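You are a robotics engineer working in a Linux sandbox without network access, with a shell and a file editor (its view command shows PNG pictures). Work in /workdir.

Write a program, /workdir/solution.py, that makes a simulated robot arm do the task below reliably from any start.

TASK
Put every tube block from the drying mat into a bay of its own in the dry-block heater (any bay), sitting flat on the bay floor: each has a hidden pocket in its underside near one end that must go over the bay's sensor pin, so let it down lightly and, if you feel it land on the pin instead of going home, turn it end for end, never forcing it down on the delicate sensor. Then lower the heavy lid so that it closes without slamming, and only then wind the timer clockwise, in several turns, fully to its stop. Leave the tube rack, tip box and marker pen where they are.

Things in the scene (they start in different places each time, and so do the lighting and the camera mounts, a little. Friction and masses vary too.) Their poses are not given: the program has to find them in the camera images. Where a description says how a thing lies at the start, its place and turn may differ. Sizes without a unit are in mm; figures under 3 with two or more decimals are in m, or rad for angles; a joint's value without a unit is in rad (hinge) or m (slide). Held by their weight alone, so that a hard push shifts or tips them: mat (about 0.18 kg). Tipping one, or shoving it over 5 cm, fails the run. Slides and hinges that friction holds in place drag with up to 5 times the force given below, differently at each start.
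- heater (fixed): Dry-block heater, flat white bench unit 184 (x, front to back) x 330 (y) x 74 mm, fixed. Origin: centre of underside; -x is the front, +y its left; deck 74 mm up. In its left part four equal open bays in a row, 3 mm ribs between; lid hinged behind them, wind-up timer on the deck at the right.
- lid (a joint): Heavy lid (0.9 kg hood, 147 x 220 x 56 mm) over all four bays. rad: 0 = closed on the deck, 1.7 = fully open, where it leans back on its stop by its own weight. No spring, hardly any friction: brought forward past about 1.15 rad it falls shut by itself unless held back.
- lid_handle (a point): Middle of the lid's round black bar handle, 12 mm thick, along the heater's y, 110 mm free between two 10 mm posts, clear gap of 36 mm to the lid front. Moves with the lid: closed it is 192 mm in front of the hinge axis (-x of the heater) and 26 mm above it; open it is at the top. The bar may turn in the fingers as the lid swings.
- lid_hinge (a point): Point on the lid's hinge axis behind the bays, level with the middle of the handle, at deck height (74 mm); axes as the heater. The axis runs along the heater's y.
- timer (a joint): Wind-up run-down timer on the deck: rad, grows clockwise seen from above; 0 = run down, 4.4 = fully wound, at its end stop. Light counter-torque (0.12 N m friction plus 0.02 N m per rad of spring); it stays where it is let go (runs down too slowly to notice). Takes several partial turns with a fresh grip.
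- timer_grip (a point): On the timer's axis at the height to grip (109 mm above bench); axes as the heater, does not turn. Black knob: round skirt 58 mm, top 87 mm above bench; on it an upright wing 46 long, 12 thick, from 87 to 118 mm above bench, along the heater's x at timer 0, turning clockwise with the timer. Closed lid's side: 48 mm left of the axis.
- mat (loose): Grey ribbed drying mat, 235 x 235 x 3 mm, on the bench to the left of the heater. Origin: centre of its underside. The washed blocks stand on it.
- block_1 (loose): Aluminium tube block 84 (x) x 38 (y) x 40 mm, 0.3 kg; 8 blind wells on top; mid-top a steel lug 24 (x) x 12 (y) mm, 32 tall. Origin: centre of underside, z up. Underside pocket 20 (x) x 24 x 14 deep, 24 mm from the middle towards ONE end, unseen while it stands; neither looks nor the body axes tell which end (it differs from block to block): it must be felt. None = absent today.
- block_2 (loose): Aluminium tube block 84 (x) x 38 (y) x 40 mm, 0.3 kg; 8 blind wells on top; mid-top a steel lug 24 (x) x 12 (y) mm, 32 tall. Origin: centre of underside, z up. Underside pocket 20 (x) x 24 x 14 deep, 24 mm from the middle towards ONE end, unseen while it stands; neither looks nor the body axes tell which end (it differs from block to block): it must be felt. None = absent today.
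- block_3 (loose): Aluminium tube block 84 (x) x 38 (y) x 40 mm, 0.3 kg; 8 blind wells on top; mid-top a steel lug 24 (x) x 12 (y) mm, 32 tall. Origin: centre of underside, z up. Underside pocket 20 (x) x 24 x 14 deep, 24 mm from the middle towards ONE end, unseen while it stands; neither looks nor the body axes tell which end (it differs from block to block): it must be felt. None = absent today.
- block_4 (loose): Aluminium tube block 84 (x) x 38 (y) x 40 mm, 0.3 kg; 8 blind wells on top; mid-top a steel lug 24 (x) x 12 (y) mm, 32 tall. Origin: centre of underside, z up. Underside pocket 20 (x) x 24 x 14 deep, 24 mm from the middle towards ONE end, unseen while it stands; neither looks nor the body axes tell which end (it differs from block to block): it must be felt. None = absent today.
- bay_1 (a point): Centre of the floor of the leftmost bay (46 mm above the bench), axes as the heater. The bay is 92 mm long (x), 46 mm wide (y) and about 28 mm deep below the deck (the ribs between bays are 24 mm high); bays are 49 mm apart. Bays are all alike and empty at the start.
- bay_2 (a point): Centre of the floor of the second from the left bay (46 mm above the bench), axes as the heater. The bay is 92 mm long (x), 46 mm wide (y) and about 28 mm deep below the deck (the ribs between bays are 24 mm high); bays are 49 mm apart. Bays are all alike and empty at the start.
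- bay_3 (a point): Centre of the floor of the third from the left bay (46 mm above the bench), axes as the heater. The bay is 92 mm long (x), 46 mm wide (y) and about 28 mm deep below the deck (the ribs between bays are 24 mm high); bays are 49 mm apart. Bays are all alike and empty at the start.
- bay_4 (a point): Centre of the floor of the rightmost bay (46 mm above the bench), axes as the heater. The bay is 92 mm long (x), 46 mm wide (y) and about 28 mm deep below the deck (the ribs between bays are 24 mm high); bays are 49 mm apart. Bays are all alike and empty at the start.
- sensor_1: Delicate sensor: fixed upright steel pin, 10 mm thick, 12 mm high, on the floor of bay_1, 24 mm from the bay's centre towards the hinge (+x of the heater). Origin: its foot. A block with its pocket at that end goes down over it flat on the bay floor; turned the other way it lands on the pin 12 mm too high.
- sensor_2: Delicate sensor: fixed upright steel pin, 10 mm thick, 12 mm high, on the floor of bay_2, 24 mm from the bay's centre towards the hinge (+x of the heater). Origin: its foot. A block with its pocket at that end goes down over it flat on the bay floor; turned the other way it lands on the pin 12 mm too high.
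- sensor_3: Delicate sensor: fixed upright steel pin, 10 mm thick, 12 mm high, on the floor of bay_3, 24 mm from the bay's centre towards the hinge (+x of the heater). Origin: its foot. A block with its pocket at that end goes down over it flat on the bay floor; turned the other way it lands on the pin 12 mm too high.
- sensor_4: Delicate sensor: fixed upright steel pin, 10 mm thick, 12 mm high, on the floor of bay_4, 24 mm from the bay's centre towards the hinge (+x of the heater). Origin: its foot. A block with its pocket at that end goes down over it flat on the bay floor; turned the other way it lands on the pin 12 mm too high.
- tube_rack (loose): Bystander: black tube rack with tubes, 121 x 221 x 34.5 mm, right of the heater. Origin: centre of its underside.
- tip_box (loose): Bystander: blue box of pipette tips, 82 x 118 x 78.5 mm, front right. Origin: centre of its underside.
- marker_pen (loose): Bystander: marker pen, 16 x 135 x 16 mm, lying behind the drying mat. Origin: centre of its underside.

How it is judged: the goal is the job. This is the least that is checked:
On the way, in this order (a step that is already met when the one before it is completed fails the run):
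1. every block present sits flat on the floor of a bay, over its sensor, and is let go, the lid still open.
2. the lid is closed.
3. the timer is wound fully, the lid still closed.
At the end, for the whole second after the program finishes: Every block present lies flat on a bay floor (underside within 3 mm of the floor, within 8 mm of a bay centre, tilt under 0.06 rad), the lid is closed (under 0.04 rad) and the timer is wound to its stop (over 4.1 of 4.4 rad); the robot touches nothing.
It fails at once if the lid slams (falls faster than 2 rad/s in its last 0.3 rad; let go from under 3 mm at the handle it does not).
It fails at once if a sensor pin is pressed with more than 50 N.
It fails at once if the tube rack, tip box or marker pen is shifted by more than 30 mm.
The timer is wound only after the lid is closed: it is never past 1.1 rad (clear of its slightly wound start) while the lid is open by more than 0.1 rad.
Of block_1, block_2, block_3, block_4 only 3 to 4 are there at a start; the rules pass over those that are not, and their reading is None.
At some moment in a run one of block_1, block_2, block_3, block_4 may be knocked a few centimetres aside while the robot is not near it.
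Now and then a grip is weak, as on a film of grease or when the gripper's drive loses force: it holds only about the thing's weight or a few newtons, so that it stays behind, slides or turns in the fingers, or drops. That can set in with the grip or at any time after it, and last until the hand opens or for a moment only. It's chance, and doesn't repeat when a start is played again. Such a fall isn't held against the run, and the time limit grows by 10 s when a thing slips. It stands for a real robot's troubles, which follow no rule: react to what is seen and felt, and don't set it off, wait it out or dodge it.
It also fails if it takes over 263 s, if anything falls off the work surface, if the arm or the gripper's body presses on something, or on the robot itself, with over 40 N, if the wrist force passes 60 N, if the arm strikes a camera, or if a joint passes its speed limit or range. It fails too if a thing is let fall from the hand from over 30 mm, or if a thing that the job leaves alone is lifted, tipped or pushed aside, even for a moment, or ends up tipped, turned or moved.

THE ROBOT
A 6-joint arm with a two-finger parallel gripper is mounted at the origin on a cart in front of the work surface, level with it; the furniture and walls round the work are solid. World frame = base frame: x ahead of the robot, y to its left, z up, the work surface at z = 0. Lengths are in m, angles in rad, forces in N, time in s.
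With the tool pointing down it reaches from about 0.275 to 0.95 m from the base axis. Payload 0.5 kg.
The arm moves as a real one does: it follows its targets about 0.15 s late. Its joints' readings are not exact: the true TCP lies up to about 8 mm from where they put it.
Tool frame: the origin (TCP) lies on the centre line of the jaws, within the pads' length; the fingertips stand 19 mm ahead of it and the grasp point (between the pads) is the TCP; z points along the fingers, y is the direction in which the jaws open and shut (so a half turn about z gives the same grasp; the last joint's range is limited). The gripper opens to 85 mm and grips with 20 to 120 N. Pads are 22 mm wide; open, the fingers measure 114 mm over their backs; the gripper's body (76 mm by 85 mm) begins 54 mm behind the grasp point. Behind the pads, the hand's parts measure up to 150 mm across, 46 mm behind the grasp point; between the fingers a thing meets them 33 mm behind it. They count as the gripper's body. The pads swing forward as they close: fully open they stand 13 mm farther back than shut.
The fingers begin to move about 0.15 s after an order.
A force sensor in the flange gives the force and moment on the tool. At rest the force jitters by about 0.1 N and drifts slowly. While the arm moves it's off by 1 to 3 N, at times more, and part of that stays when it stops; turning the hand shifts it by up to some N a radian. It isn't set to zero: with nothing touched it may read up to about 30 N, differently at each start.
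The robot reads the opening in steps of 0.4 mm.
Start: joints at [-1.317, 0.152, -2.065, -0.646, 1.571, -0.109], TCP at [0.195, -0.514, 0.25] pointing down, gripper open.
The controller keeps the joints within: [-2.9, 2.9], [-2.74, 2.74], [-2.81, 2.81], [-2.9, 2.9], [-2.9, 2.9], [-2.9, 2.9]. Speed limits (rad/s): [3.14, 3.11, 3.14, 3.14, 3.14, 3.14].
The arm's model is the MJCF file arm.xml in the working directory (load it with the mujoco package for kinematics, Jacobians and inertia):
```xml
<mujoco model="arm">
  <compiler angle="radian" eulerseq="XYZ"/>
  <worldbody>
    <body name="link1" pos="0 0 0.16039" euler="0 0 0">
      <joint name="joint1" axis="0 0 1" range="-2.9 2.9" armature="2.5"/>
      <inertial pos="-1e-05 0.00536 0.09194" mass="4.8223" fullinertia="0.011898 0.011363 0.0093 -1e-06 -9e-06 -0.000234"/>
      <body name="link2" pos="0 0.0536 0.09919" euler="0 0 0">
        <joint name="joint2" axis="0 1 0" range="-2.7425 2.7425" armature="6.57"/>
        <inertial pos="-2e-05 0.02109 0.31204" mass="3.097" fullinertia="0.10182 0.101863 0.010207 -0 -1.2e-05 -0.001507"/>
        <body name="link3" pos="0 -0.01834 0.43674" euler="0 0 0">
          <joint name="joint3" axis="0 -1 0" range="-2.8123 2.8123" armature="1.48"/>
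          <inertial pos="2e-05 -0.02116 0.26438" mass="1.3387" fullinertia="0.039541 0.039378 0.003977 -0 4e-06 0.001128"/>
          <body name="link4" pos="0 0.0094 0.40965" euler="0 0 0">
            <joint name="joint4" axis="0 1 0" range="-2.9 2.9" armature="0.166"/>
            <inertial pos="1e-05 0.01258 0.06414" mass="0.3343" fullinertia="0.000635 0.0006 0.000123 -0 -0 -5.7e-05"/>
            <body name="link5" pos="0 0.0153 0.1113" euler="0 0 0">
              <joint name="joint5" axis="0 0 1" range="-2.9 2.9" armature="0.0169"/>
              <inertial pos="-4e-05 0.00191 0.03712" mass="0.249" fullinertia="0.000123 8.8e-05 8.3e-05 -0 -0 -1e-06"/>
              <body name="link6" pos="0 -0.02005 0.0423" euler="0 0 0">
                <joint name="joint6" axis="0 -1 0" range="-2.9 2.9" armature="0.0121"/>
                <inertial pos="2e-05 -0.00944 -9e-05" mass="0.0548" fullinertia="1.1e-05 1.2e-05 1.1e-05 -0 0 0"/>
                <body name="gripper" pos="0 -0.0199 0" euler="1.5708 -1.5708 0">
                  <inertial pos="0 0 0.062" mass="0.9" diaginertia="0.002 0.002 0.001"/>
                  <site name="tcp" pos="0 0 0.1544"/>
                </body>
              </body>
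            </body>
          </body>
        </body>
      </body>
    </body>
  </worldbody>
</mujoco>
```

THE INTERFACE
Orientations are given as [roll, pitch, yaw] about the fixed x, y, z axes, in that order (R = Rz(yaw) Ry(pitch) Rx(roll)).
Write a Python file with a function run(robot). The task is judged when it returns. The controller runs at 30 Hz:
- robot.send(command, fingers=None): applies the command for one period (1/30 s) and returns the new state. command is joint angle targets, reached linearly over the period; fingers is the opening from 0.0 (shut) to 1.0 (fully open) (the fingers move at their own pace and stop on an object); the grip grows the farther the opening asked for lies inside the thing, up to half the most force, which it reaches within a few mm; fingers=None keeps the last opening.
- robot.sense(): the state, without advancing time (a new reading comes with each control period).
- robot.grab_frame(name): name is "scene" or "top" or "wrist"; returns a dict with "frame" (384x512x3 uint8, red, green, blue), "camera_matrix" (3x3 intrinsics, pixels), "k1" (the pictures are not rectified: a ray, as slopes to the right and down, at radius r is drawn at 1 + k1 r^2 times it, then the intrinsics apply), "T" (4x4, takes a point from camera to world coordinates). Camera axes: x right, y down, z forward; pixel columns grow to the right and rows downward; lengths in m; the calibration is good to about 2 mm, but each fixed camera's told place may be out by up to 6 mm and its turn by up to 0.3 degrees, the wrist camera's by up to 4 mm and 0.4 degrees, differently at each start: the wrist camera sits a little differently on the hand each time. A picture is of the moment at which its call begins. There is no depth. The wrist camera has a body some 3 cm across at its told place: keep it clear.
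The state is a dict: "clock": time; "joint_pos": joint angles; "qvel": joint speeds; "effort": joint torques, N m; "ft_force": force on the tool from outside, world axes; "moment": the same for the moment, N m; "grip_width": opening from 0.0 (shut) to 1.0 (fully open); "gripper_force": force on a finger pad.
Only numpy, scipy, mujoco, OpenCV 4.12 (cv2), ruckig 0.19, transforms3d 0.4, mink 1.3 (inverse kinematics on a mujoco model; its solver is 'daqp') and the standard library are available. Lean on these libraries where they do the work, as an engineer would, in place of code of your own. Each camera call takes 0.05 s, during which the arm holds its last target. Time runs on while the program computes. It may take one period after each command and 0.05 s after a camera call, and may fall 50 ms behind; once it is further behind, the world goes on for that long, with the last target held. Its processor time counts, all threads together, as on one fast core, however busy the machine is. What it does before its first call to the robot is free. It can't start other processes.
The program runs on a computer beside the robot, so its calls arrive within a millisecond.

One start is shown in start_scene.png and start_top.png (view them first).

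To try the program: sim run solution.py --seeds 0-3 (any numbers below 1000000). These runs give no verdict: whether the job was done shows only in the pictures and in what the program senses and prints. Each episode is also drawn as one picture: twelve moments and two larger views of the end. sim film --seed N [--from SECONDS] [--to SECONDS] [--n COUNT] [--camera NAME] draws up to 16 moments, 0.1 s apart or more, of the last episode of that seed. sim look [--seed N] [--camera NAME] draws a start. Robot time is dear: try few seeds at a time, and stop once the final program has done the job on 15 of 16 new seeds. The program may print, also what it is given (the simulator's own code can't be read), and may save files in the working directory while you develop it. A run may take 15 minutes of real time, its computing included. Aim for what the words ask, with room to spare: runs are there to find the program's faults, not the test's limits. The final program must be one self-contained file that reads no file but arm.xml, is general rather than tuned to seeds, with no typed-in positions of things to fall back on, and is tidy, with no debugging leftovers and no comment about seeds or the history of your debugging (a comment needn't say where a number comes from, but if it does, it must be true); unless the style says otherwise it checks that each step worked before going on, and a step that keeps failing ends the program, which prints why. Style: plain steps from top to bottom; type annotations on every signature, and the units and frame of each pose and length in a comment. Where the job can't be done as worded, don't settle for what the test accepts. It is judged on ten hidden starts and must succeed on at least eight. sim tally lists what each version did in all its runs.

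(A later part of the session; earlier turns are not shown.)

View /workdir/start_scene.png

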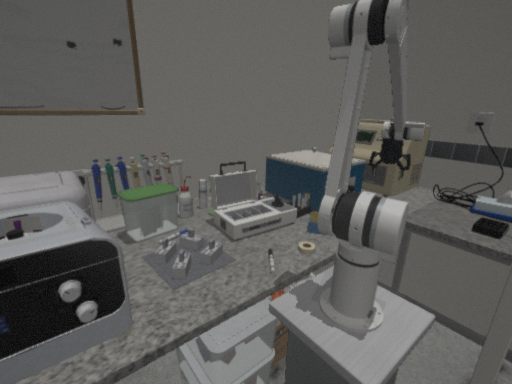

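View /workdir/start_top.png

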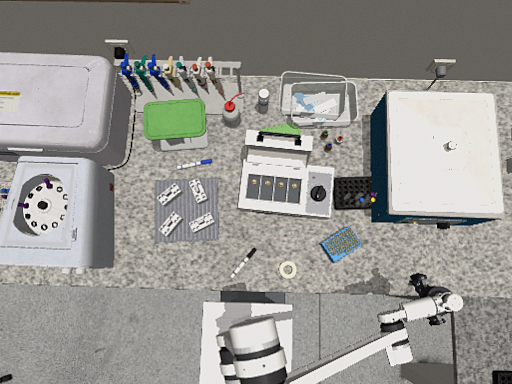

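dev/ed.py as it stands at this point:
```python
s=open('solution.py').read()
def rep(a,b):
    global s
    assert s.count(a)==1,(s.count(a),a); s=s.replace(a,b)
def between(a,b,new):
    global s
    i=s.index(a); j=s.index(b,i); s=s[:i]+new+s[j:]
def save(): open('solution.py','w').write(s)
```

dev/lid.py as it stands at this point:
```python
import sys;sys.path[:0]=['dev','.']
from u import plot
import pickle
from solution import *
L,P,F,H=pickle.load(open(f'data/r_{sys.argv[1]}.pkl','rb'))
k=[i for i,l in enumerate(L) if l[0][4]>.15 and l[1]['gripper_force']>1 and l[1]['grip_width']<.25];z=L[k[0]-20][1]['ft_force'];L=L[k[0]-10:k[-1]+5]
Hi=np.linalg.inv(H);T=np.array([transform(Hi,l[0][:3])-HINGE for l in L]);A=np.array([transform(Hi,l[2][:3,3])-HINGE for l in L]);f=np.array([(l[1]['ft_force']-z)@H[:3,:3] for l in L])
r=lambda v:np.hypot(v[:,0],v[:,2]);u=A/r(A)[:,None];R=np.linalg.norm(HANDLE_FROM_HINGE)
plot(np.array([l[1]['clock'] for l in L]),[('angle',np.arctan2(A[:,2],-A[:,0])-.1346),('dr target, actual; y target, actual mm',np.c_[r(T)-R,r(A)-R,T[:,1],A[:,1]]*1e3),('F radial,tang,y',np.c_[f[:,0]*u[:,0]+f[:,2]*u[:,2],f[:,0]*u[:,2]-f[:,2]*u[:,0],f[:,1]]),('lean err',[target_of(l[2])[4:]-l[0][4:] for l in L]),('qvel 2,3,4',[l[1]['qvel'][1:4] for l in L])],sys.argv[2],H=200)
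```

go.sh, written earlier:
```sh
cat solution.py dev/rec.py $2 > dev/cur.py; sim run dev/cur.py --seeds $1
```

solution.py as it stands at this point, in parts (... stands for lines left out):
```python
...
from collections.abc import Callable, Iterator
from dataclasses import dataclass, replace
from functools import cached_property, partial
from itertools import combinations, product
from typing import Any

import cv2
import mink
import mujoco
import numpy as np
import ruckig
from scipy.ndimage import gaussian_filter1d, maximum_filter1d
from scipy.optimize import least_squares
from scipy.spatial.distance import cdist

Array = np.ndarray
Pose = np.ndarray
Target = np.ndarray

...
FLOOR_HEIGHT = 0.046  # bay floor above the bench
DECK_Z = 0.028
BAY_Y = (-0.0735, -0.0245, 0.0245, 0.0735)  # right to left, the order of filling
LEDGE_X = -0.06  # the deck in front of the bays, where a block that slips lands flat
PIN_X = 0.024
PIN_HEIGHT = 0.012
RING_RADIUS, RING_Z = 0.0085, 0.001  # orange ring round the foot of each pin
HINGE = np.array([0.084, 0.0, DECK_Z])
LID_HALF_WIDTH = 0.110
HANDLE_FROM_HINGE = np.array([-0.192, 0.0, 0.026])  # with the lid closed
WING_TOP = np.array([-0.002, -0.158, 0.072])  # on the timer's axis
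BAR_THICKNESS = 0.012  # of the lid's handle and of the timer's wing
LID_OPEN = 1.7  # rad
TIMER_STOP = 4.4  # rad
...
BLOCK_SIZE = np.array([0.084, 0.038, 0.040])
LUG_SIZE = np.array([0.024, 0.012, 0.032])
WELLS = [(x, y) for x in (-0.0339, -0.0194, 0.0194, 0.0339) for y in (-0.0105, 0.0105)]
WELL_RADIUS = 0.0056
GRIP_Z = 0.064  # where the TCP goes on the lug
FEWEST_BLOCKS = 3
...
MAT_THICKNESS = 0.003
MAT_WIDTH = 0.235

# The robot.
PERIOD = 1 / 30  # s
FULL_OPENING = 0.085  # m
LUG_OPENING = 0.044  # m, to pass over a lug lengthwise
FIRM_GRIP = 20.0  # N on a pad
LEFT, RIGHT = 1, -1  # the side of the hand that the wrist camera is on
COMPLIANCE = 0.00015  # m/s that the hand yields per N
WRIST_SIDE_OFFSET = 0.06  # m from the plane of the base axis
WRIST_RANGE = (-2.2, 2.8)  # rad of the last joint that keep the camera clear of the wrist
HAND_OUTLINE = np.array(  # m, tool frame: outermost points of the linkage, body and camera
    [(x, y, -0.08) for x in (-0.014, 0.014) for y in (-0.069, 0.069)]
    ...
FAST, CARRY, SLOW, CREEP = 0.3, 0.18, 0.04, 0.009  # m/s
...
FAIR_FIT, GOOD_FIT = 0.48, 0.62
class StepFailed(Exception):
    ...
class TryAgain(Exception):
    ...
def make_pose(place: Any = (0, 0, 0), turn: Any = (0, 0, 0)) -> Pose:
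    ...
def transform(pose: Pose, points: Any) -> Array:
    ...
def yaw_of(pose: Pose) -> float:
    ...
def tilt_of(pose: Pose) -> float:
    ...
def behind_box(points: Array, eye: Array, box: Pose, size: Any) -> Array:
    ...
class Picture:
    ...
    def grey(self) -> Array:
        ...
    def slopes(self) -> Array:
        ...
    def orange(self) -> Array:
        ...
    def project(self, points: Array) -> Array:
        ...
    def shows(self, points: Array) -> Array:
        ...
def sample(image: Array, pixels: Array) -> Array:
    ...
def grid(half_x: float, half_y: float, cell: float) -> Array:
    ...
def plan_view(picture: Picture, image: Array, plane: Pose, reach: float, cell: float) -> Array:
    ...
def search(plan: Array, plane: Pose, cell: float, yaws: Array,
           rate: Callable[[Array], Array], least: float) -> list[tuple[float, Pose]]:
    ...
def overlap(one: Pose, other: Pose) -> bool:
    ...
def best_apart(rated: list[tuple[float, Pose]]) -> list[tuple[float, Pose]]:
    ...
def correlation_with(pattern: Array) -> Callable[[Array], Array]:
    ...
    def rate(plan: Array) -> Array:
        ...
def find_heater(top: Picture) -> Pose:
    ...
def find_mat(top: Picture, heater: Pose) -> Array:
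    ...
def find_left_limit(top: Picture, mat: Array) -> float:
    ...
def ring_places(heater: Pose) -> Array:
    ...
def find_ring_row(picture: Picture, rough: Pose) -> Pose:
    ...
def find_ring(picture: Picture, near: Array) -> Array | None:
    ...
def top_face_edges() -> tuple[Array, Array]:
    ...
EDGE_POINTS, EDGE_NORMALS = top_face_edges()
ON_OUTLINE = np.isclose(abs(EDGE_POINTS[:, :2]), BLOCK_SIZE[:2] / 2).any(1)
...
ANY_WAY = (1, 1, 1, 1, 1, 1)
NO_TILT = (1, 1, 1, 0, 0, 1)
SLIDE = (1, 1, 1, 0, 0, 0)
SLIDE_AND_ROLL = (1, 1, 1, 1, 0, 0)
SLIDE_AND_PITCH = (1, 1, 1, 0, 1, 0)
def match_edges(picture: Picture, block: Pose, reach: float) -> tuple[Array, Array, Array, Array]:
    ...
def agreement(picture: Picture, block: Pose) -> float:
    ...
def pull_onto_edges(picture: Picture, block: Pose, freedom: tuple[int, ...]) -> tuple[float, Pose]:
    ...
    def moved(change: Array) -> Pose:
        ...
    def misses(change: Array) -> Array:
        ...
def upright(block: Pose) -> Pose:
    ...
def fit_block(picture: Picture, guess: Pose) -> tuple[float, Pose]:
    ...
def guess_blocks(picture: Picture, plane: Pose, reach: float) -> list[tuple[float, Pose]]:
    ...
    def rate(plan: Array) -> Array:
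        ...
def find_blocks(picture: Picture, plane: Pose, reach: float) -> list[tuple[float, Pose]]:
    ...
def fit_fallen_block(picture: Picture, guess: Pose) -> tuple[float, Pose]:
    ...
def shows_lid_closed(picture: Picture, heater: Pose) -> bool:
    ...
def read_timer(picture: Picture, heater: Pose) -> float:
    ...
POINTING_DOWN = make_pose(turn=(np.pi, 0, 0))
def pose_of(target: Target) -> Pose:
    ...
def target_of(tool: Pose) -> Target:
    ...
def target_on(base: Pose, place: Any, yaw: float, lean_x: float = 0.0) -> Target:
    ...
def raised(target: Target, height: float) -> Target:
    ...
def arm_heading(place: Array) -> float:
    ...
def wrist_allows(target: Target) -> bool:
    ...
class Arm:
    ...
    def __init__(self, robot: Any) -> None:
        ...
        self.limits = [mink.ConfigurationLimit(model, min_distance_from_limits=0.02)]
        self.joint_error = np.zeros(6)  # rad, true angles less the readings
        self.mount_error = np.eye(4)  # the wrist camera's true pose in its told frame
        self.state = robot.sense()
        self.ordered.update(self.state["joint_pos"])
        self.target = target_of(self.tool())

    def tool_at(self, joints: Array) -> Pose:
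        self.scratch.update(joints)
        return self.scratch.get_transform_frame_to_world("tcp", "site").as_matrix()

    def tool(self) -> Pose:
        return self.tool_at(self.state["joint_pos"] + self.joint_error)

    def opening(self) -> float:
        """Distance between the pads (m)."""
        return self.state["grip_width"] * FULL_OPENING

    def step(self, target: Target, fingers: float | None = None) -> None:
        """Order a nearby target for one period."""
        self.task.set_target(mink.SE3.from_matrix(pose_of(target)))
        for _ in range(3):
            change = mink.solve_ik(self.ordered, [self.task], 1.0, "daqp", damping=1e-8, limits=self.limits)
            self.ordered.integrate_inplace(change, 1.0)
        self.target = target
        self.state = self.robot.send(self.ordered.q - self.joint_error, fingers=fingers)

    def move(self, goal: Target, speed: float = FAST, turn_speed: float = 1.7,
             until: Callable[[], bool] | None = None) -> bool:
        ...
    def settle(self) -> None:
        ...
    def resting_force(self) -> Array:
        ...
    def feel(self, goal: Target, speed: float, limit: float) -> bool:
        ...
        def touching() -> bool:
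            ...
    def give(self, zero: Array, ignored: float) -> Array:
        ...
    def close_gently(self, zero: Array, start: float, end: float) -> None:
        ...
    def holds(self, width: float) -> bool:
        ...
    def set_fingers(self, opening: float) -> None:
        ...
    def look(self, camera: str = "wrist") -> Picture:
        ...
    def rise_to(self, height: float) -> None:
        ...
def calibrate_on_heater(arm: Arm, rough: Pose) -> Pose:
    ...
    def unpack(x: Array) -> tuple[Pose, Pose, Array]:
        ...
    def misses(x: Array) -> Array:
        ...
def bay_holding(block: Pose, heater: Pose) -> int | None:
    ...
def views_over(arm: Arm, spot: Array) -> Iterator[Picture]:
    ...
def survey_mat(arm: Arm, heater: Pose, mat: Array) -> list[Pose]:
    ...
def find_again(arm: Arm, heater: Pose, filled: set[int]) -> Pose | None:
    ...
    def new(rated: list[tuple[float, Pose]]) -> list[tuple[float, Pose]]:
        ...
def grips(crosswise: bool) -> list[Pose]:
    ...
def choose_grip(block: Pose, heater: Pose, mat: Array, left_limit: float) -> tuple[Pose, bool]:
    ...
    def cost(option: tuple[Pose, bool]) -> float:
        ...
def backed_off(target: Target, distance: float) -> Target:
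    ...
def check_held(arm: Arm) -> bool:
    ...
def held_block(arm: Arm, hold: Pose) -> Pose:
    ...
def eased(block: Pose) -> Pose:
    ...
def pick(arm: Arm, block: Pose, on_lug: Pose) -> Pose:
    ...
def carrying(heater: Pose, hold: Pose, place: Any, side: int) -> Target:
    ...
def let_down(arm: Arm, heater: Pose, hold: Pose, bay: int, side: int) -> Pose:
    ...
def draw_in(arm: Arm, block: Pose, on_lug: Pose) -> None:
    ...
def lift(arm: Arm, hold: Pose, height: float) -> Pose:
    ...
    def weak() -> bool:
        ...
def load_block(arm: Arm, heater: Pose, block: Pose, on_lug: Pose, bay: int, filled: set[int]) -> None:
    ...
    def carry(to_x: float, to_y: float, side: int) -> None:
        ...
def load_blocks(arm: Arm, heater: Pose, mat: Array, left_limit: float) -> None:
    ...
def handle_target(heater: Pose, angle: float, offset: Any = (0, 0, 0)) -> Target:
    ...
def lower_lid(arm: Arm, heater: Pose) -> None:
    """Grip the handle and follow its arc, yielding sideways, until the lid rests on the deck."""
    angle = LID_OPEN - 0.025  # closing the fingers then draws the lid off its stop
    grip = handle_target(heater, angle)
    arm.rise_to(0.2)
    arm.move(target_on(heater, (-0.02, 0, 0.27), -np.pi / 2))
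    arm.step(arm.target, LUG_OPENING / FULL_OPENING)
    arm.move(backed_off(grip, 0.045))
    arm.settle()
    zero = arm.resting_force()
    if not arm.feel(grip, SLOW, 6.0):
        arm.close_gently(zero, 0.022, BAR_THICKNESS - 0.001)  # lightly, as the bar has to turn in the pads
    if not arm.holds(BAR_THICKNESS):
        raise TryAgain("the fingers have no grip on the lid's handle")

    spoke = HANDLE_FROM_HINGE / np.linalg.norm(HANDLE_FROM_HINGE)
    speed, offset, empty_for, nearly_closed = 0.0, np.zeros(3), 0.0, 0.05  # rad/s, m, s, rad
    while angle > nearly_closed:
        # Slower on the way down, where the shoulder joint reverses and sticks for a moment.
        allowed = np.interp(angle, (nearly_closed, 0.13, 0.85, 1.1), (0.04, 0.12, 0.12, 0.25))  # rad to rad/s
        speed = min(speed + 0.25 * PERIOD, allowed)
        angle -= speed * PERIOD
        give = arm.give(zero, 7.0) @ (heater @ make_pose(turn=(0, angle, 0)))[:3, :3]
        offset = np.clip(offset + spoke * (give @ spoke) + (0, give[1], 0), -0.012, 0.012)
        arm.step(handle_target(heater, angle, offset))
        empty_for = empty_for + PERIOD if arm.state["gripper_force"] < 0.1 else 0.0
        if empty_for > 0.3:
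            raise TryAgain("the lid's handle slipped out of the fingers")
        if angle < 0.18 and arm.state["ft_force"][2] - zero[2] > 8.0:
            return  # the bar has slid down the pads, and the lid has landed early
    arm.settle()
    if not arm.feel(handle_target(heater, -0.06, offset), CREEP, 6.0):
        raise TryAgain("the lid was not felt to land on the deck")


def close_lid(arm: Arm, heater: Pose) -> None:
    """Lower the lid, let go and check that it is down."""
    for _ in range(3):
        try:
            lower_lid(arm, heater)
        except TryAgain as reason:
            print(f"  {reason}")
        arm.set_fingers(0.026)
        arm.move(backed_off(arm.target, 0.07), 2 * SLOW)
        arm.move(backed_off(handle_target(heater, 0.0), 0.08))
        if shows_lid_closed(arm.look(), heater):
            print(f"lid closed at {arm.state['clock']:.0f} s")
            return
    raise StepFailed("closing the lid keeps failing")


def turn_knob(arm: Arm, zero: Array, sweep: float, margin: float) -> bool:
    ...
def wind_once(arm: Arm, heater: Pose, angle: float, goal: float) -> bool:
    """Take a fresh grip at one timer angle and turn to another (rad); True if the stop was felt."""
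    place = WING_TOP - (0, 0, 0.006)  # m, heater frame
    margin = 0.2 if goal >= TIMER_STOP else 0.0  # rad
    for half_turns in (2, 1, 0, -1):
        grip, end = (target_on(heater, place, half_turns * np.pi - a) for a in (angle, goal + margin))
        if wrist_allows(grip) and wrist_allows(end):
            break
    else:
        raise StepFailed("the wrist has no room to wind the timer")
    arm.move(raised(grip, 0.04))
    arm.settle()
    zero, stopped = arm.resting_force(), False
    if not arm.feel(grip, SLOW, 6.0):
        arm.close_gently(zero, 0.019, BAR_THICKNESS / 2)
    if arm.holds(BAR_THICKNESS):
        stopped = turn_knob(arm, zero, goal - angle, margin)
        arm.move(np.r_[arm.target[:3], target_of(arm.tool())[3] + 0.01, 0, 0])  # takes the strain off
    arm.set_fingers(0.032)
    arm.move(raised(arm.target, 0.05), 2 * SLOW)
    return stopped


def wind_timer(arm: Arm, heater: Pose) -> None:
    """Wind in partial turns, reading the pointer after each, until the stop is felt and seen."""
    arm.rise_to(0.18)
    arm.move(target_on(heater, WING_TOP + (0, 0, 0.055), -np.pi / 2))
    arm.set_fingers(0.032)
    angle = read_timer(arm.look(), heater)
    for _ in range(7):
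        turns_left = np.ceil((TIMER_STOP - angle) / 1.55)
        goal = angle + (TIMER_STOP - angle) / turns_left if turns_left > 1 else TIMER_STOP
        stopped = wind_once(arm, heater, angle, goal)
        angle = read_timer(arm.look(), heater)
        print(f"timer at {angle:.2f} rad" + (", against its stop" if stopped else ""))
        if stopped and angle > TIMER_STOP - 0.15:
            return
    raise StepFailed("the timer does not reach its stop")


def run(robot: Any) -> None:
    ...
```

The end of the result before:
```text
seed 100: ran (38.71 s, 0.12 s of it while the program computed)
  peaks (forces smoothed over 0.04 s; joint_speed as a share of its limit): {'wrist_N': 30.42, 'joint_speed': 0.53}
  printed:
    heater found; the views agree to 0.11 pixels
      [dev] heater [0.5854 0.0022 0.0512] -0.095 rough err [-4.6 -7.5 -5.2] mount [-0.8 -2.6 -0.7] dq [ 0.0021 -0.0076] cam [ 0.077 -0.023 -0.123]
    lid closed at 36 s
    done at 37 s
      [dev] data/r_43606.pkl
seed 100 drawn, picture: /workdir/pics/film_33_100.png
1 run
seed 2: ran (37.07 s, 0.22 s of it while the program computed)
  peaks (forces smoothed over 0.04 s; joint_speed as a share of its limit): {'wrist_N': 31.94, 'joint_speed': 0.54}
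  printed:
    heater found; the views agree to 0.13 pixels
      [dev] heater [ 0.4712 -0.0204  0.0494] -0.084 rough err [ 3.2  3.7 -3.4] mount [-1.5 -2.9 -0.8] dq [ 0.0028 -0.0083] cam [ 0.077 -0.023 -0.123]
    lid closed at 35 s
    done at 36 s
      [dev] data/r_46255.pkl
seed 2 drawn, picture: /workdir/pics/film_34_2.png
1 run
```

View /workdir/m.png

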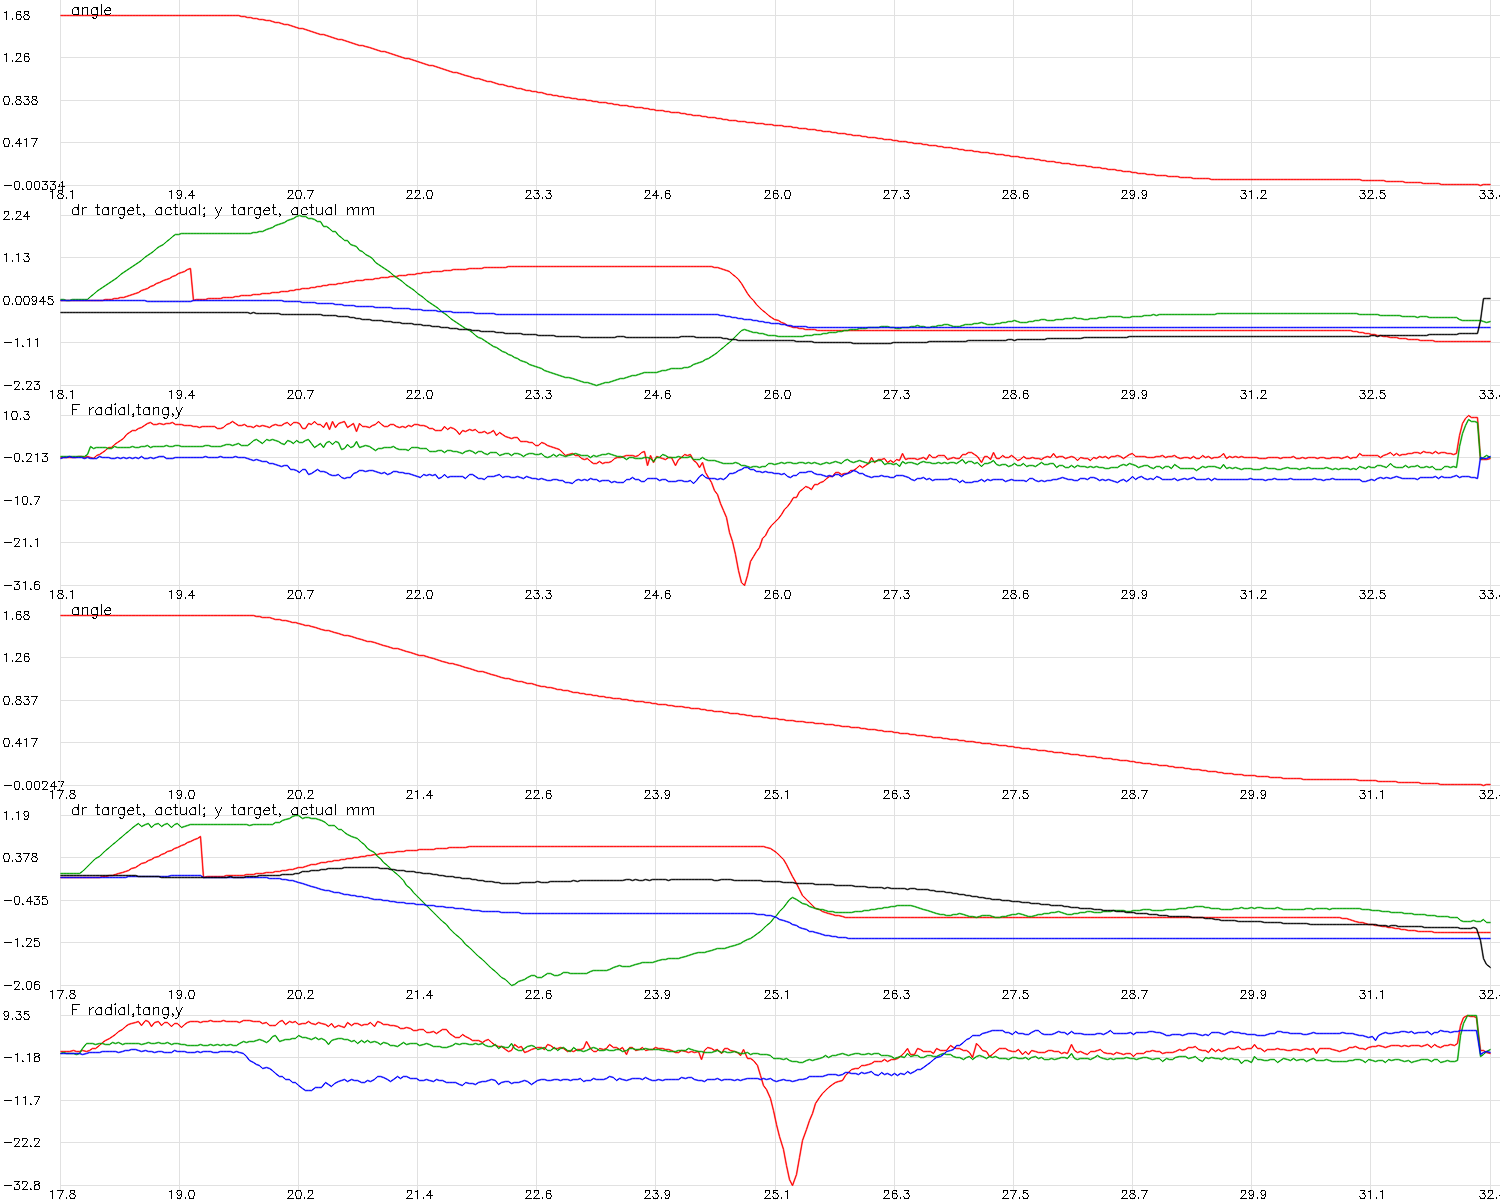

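```bash
cd /workdir; python - <<'E'
import sys;sys.path.insert(0,'dev')
from ed import *
between("        # Slower on the way down","        offset = np.clip","""        allowed = np.interp(angle, (nearly_closed, 0.2, 0.85, 1.1), (0.04, 0.17, 0.17, 0.25))  # rad to rad/s
        speed = min(speed + 0.25 * PERIOD, allowed)
        angle -= speed * PERIOD
        give = arm.give(zero, 6.0) @ (heater @ make_pose(turn=(0, angle, 0)))[:3, :3]  # m, the lid's axes
        if angle > 0.45:
            # The bar rolls on the pads and bends the soft wrist with little force; following the
            # hand's real radius keeps that from building up before the pull lines up with the wrist.
            x, _, z = (np.linalg.inv(heater) @ arm.tool())[:3, 3] - HINGE  # m, heater axes
            give += spoke * 2.0 * PERIOD * (np.hypot(x, z) - (HANDLE_FROM_HINGE + offset) @ spoke)
""")
save()
E
sh go.sh 100 dev/skip.py; sh go.sh 2 dev/skip.py; python dev/lid.py 43606 m.png; python dev/lid.py 46255 m2.png; python -c "
import cv2,numpy as np
cv2.imwrite('m.png',np.vstack([cv2.imread(f)[:600] for f in('m.png','m2.png')]))"
```

View /workdir/m.png

```text
seed 100: ran (35.93 s, 0.18 s of it while the program computed)
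  peaks (forces smoothed over 0.04 s; joint_speed as a share of its limit): {'wrist_N': 19.0, 'joint_speed': 0.53}
  printed:
    heater found; the views agree to 0.11 pixels
      [dev] heater [0.5855 0.0022 0.0513] -0.095 rough err [-4.6 -7.5 -5.3] mount [-0.7 -2.6 -0.7] dq [ 0.002  -0.0076] cam [ 0.077 -0.023 -0.123]
    lid closed at 33 s
    done at 35 s
      [dev] data/r_43606.pkl
seed 100 drawn, picture: /workdir/pics/film_35_100.png
1 run
seed 2: ran (36.47 s, 0.12 s of it while the program computed)
  peaks (forces smoothed over 0.04 s; joint_speed as a share of its limit): {'wrist_N': 18.32, 'joint_speed': 0.54}
  printed:
    heater found; the views agree to 0.12 pixels
      [dev] heater [ 0.4712 -0.0206  0.0493] -0.083 rough err [ 3.2  3.8 -3.3] mount [-1.5 -3.  -0.8] dq [ 0.0027 -0.0086] cam [ 0.077 -0.023 -0.123]
    lid closed at 34 s
    done at 35 s
      [dev] data/r_46255.pkl
seed 2 drawn, picture: /workdir/pics/film_36_2.png
1 run
```

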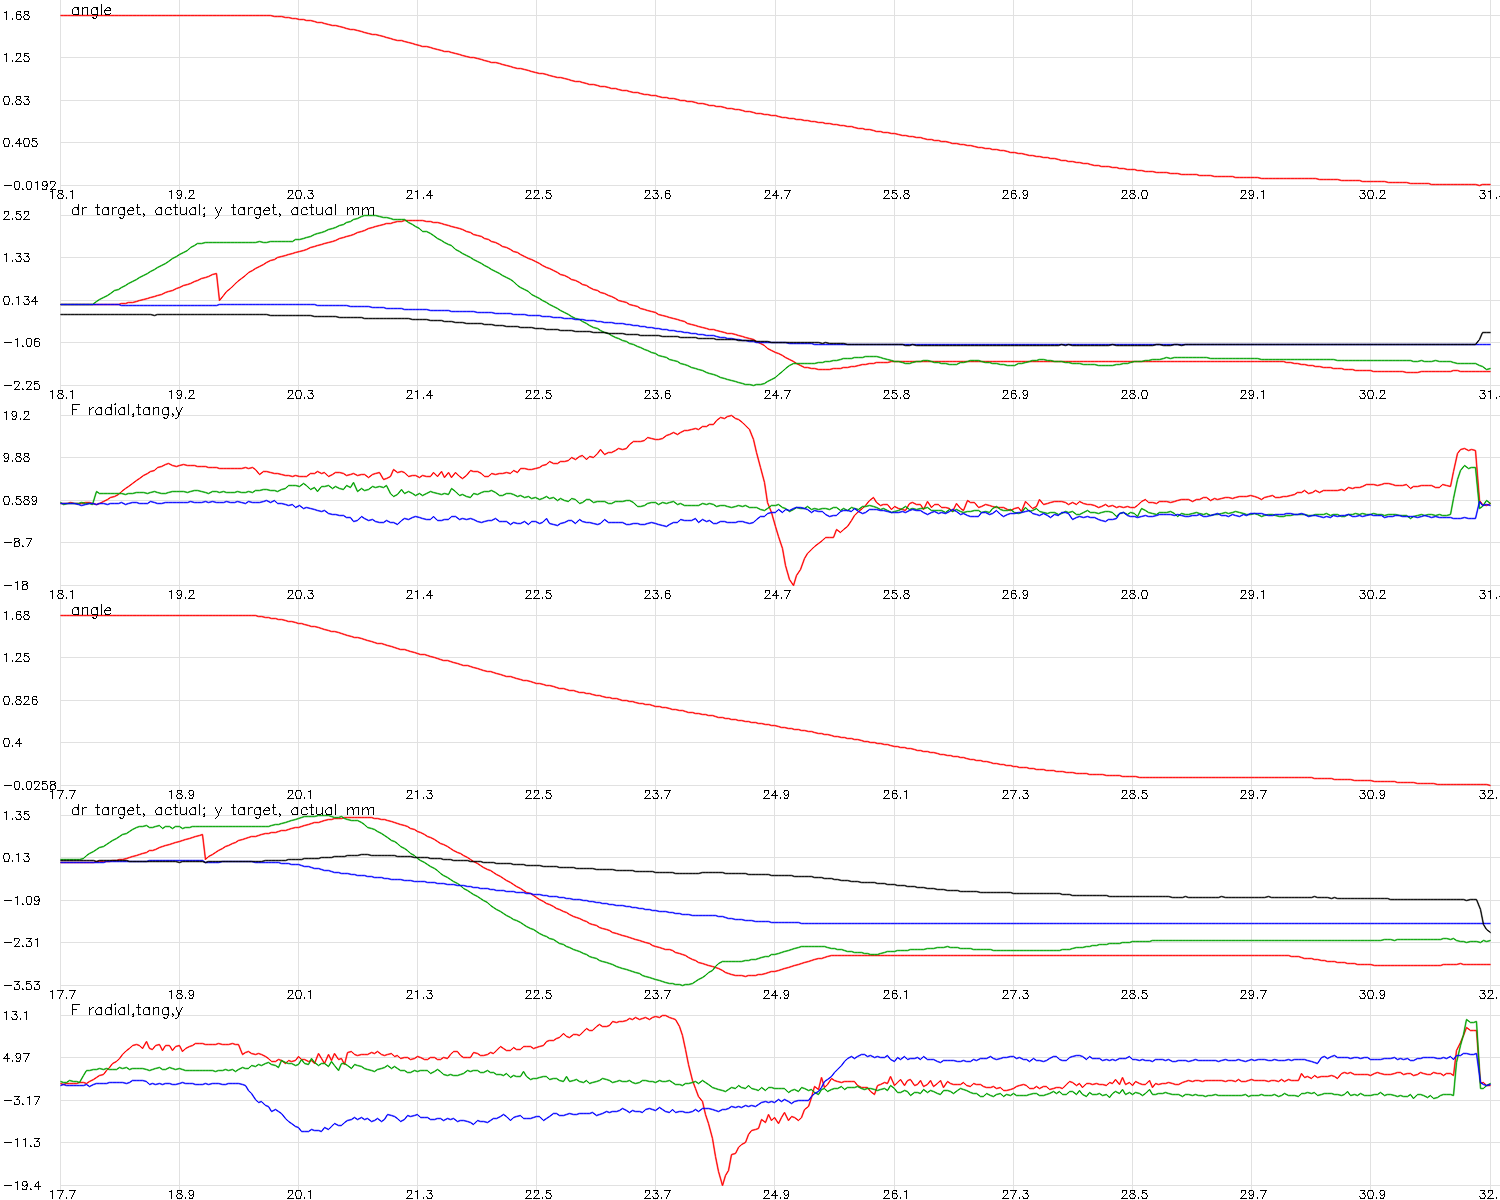

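```bash
cd /workdir; python - <<'E'
import sys,re,ast;sys.path.insert(0,'dev')
import ed
from ed import *
rep("handle_target(heater, -0.06, offset)","handle_target(heater, -0.09, offset)")
rep("arm.set_fingers(0.026)","arm.set_fingers(HANDLE_OPENING)")
rep("arm.close_gently(zero, 0.022, BAR_THICKNESS - 0.001)  # lightly, as the bar has to turn in the pads","arm.close_gently(zero, HANDLE_OPENING, BAR_THICKNESS - 0.001)  # lightly: the bar has to turn in the pads")
ed.s=ed.s.replace("arm.set_fingers(0.032)","arm.set_fingers(WING_OPENING)")
rep("FIRM_GRIP = ","HANDLE_OPENING = 0.022  # m, frees the handle without touching the heater's front\nWING_OPENING = 0.032  # m, passes over the timer's wing beside the closed lid\nFIRM_GRIP = ")
ed.s=re.sub(r"(?<!robot): Any\b",": ArrayLike",ed.s)
rep("import ruckig\n","import ruckig\nfrom numpy.typing import ArrayLike\n")
rep("    def tool_at(self, joints: Array) -> Pose:\n",'    def tool_at(self, joints: Array) -> Pose:\n        """The tool\'s pose for these joint angles (rad)."""\n')
rep("    def tool(self) -> Pose:\n",'    def tool(self) -> Pose:\n        """The tool\'s pose now."""\n')
rep('"""Order a nearby target for one period."""','"""Order a nearby target for one period; fingers is a share of the full opening."""')
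save()
t=ast.parse(ed.s)
for n in ast.walk(t):
    if isinstance(n,ast.FunctionDef):
        assert n.returns is not None and all(a.annotation or a.arg=='self' for a in n.args.args),n.name
        if len(re.findall(r'\b'+n.name+r'\b',ed.s))<2:print('unused',n.name)
for w in set(re.findall(r'\b[A-Z][A-Z_]{2,}\b',ed.s))|{a.asname or a.name for n in ast.walk(t) if isinstance(n,(ast.Import,ast.ImportFrom)) for a in n.names}:
    if len(re.findall(r'\b'+w+r'\b',ed.s))<2:print('unused',w)
E
awk 'length>120' solution.py; md5sum solution.py; time sim run solution.py --seeds 200-207 | tee f1.txt
```

```text
unused run
unused __init__
unused TM_CCORR
unused INTER_CUBIC
unused TM_CCOEFF_NORMED
012d3c3ddbfb6bdb5e7ec3081d8a49e2  solution.py
seed 200: ran (181.82 s, 4.28 s of it while the program computed)
  peaks (forces smoothed over 0.04 s; joint_speed as a share of its limit): {'wrist_N': 24.08, 'joint_speed': 0.64}
  printed:
    heater found; the views agree to 0.07 pixels
      felt the pin 12.2 mm above the floor; turning the block
    block seated in bay 4 at 42 s
      felt the pin 11.8 mm above the floor; turning the block
    block seated in bay 3 at 74 s
      felt the pin 11.8 mm above the floor; turning the block
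    block seated in bay 2 at 104 s
    block seated in bay 1 at 126 s
    lid closed at 148 s
    timer at 1.47 rad
    timer at 2.94 rad
    timer at 4.45 rad, against its stop
    done at 181 s
seed 201: ran (158.62 s, 5.92 s of it while the program computed)
  peaks (forces smoothed over 0.04 s; joint_speed as a share of its limit): {'wrist_N': 19.54, 'joint_speed': 0.62}
  printed:
    heater found; the views agree to 0.10 pixels
    block seated in bay 4 at 33 s
    block seated in bay 3 at 55 s
      the grip went weak at 65 s; looking again
      felt the pin 11.8 mm above the floor; turning the block
    block seated in bay 2 at 95 s
    lid closed at 125 s
    timer at 1.48 rad
    timer at 2.94 rad
    timer at 4.39 rad, against its stop
    done at 157 s
seed 202: ran (156.6 s, 4.57 s of it while the program computed)
  peaks (forces smoothed over 0.04 s; joint_speed as a share of its limit): {'wrist_N': 19.62, 'joint_speed': 0.63}
  printed:
    heater found; the views agree to 0.12 pixels
      felt the pin 14.3 mm above the floor; turning the block
    block seated in bay 4 at 41 s
      felt the pin 12.1 mm above the floor; turning the block
    block seated in bay 3 at 72 s
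    block seated in bay 2 at 95 s
    lid closed at 123 s
    timer at 1.59 rad
    timer at 3.00 rad
    timer at 4.43 rad, against its stop
    done at 155 s
seed 203: ran (186.23 s, 7.85 s of it while the program computed)
  peaks (forces smoothed over 0.04 s; joint_speed as a share of its limit): {'wrist_N': 16.85, 'joint_speed': 0.64}
  printed:
    heater found; the views agree to 0.09 pixels
      felt the pin 12.3 mm above the floor; turning the block
    block seated in bay 4 at 42 s
      felt the pin 12.3 mm above the floor; turning the block
    block seated in bay 3 at 73 s
    block seated in bay 2 at 97 s
      the block slipped out of the fingers at 110 s; looking again
    block seated in bay 1 at 131 s
    lid closed at 152 s
    timer at 1.63 rad
    timer at 3.02 rad
    timer at 4.42 rad, against its stop
    done at 185 s
seed 204: ran (161.02 s, 4.56 s of it while the program computed)
  peaks (forces smoothed over 0.04 s; joint_speed as a share of its limit): {'wrist_N': 23.32, 'joint_speed': 0.62}
  printed:
    heater found; the views agree to 0.09 pixels
      felt the pin 12.1 mm above the floor; turning the block
    block seated in bay 4 at 41 s
    block seated in bay 3 at 63 s
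    block seated in bay 2 at 85 s
    block seated in bay 1 at 106 s
    lid closed at 127 s
    timer at 1.69 rad
    timer at 3.04 rad
    timer at 4.44 rad, against its stop
    done at 160 s
seed 205: ran (172.3 s, 4.72 s of it while the program computed)
  peaks (forces smoothed over 0.04 s; joint_speed as a share of its limit): {'wrist_N': 15.23, 'joint_speed': 0.62}
  printed:
    heater found; the views agree to 0.10 pixels
    block seated in bay 4 at 32 s
    block seated in bay 3 at 54 s
      felt the pin 12.6 mm above the floor; turning the block
    block seated in bay 2 at 85 s
      felt the pin 12.4 mm above the floor; turning the block
    block seated in bay 1 at 116 s
    lid closed at 139 s
    timer at 1.46 rad
    timer at 2.93 rad
    timer at 4.41 rad, against its stop
    done at 171 s
seed 206: ran (188.87 s, 7.7 s of it while the program computed)
  peaks (forces smoothed over 0.04 s; joint_speed as a share of its limit): {'wrist_N': 26.08, 'joint_speed': 0.62}
  printed:
    heater found; the views agree to 0.11 pixels
      felt the pin 11.6 mm above the floor; turning the block
    block seated in bay 4 at 42 s
      felt the pin 11.9 mm above the floor; turning the block
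    block seated in bay 3 at 76 s
    block seated in bay 2 at 102 s
      felt the pin 12.5 mm above the floor; turning the block
    block seated in bay 1 at 133 s
    lid closed at 155 s
    timer at 1.60 rad
    timer at 2.99 rad
    timer at 4.45 rad, against its stop
    done at 188 s
seed 207: ran (144.82 s, 4.7 s of it while the program computed)
  peaks (forces smoothed over 0.04 s; joint_speed as a share of its limit): {'wrist_N': 15.37, 'joint_speed': 0.63}
  printed:
    heater found; the views agree to 0.14 pixels
    block seated in bay 4 at 32 s
      felt the pin 11.8 mm above the floor; turning the block
    block seated in bay 3 at 62 s
    block seated in bay 2 at 85 s
    lid closed at 111 s
    timer at 1.48 rad
    timer at 2.95 rad
    timer at 4.41 rad, against its stop
    done at 144 s
seed 200 drawn, picture: /workdir/pics/film_44_200.png
seed 201 drawn, picture: /workdir/pics/film_44_201.png
seed 202 drawn, picture: /workdir/pics/film_44_202.png
seed 203 drawn, picture: /workdir/pics/film_44_203.png
seed 204 drawn, picture: /workdir/pics/film_44_204.png
seed 205 drawn, picture: /workdir/pics/film_44_205.png
seed 206 drawn, picture: /workdir/pics/film_44_206.png
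seed 207 drawn, picture: /workdir/pics/film_44_207.png
8 run

real	6m37.373s
user	0m0.054s
sys	0m0.021s
```

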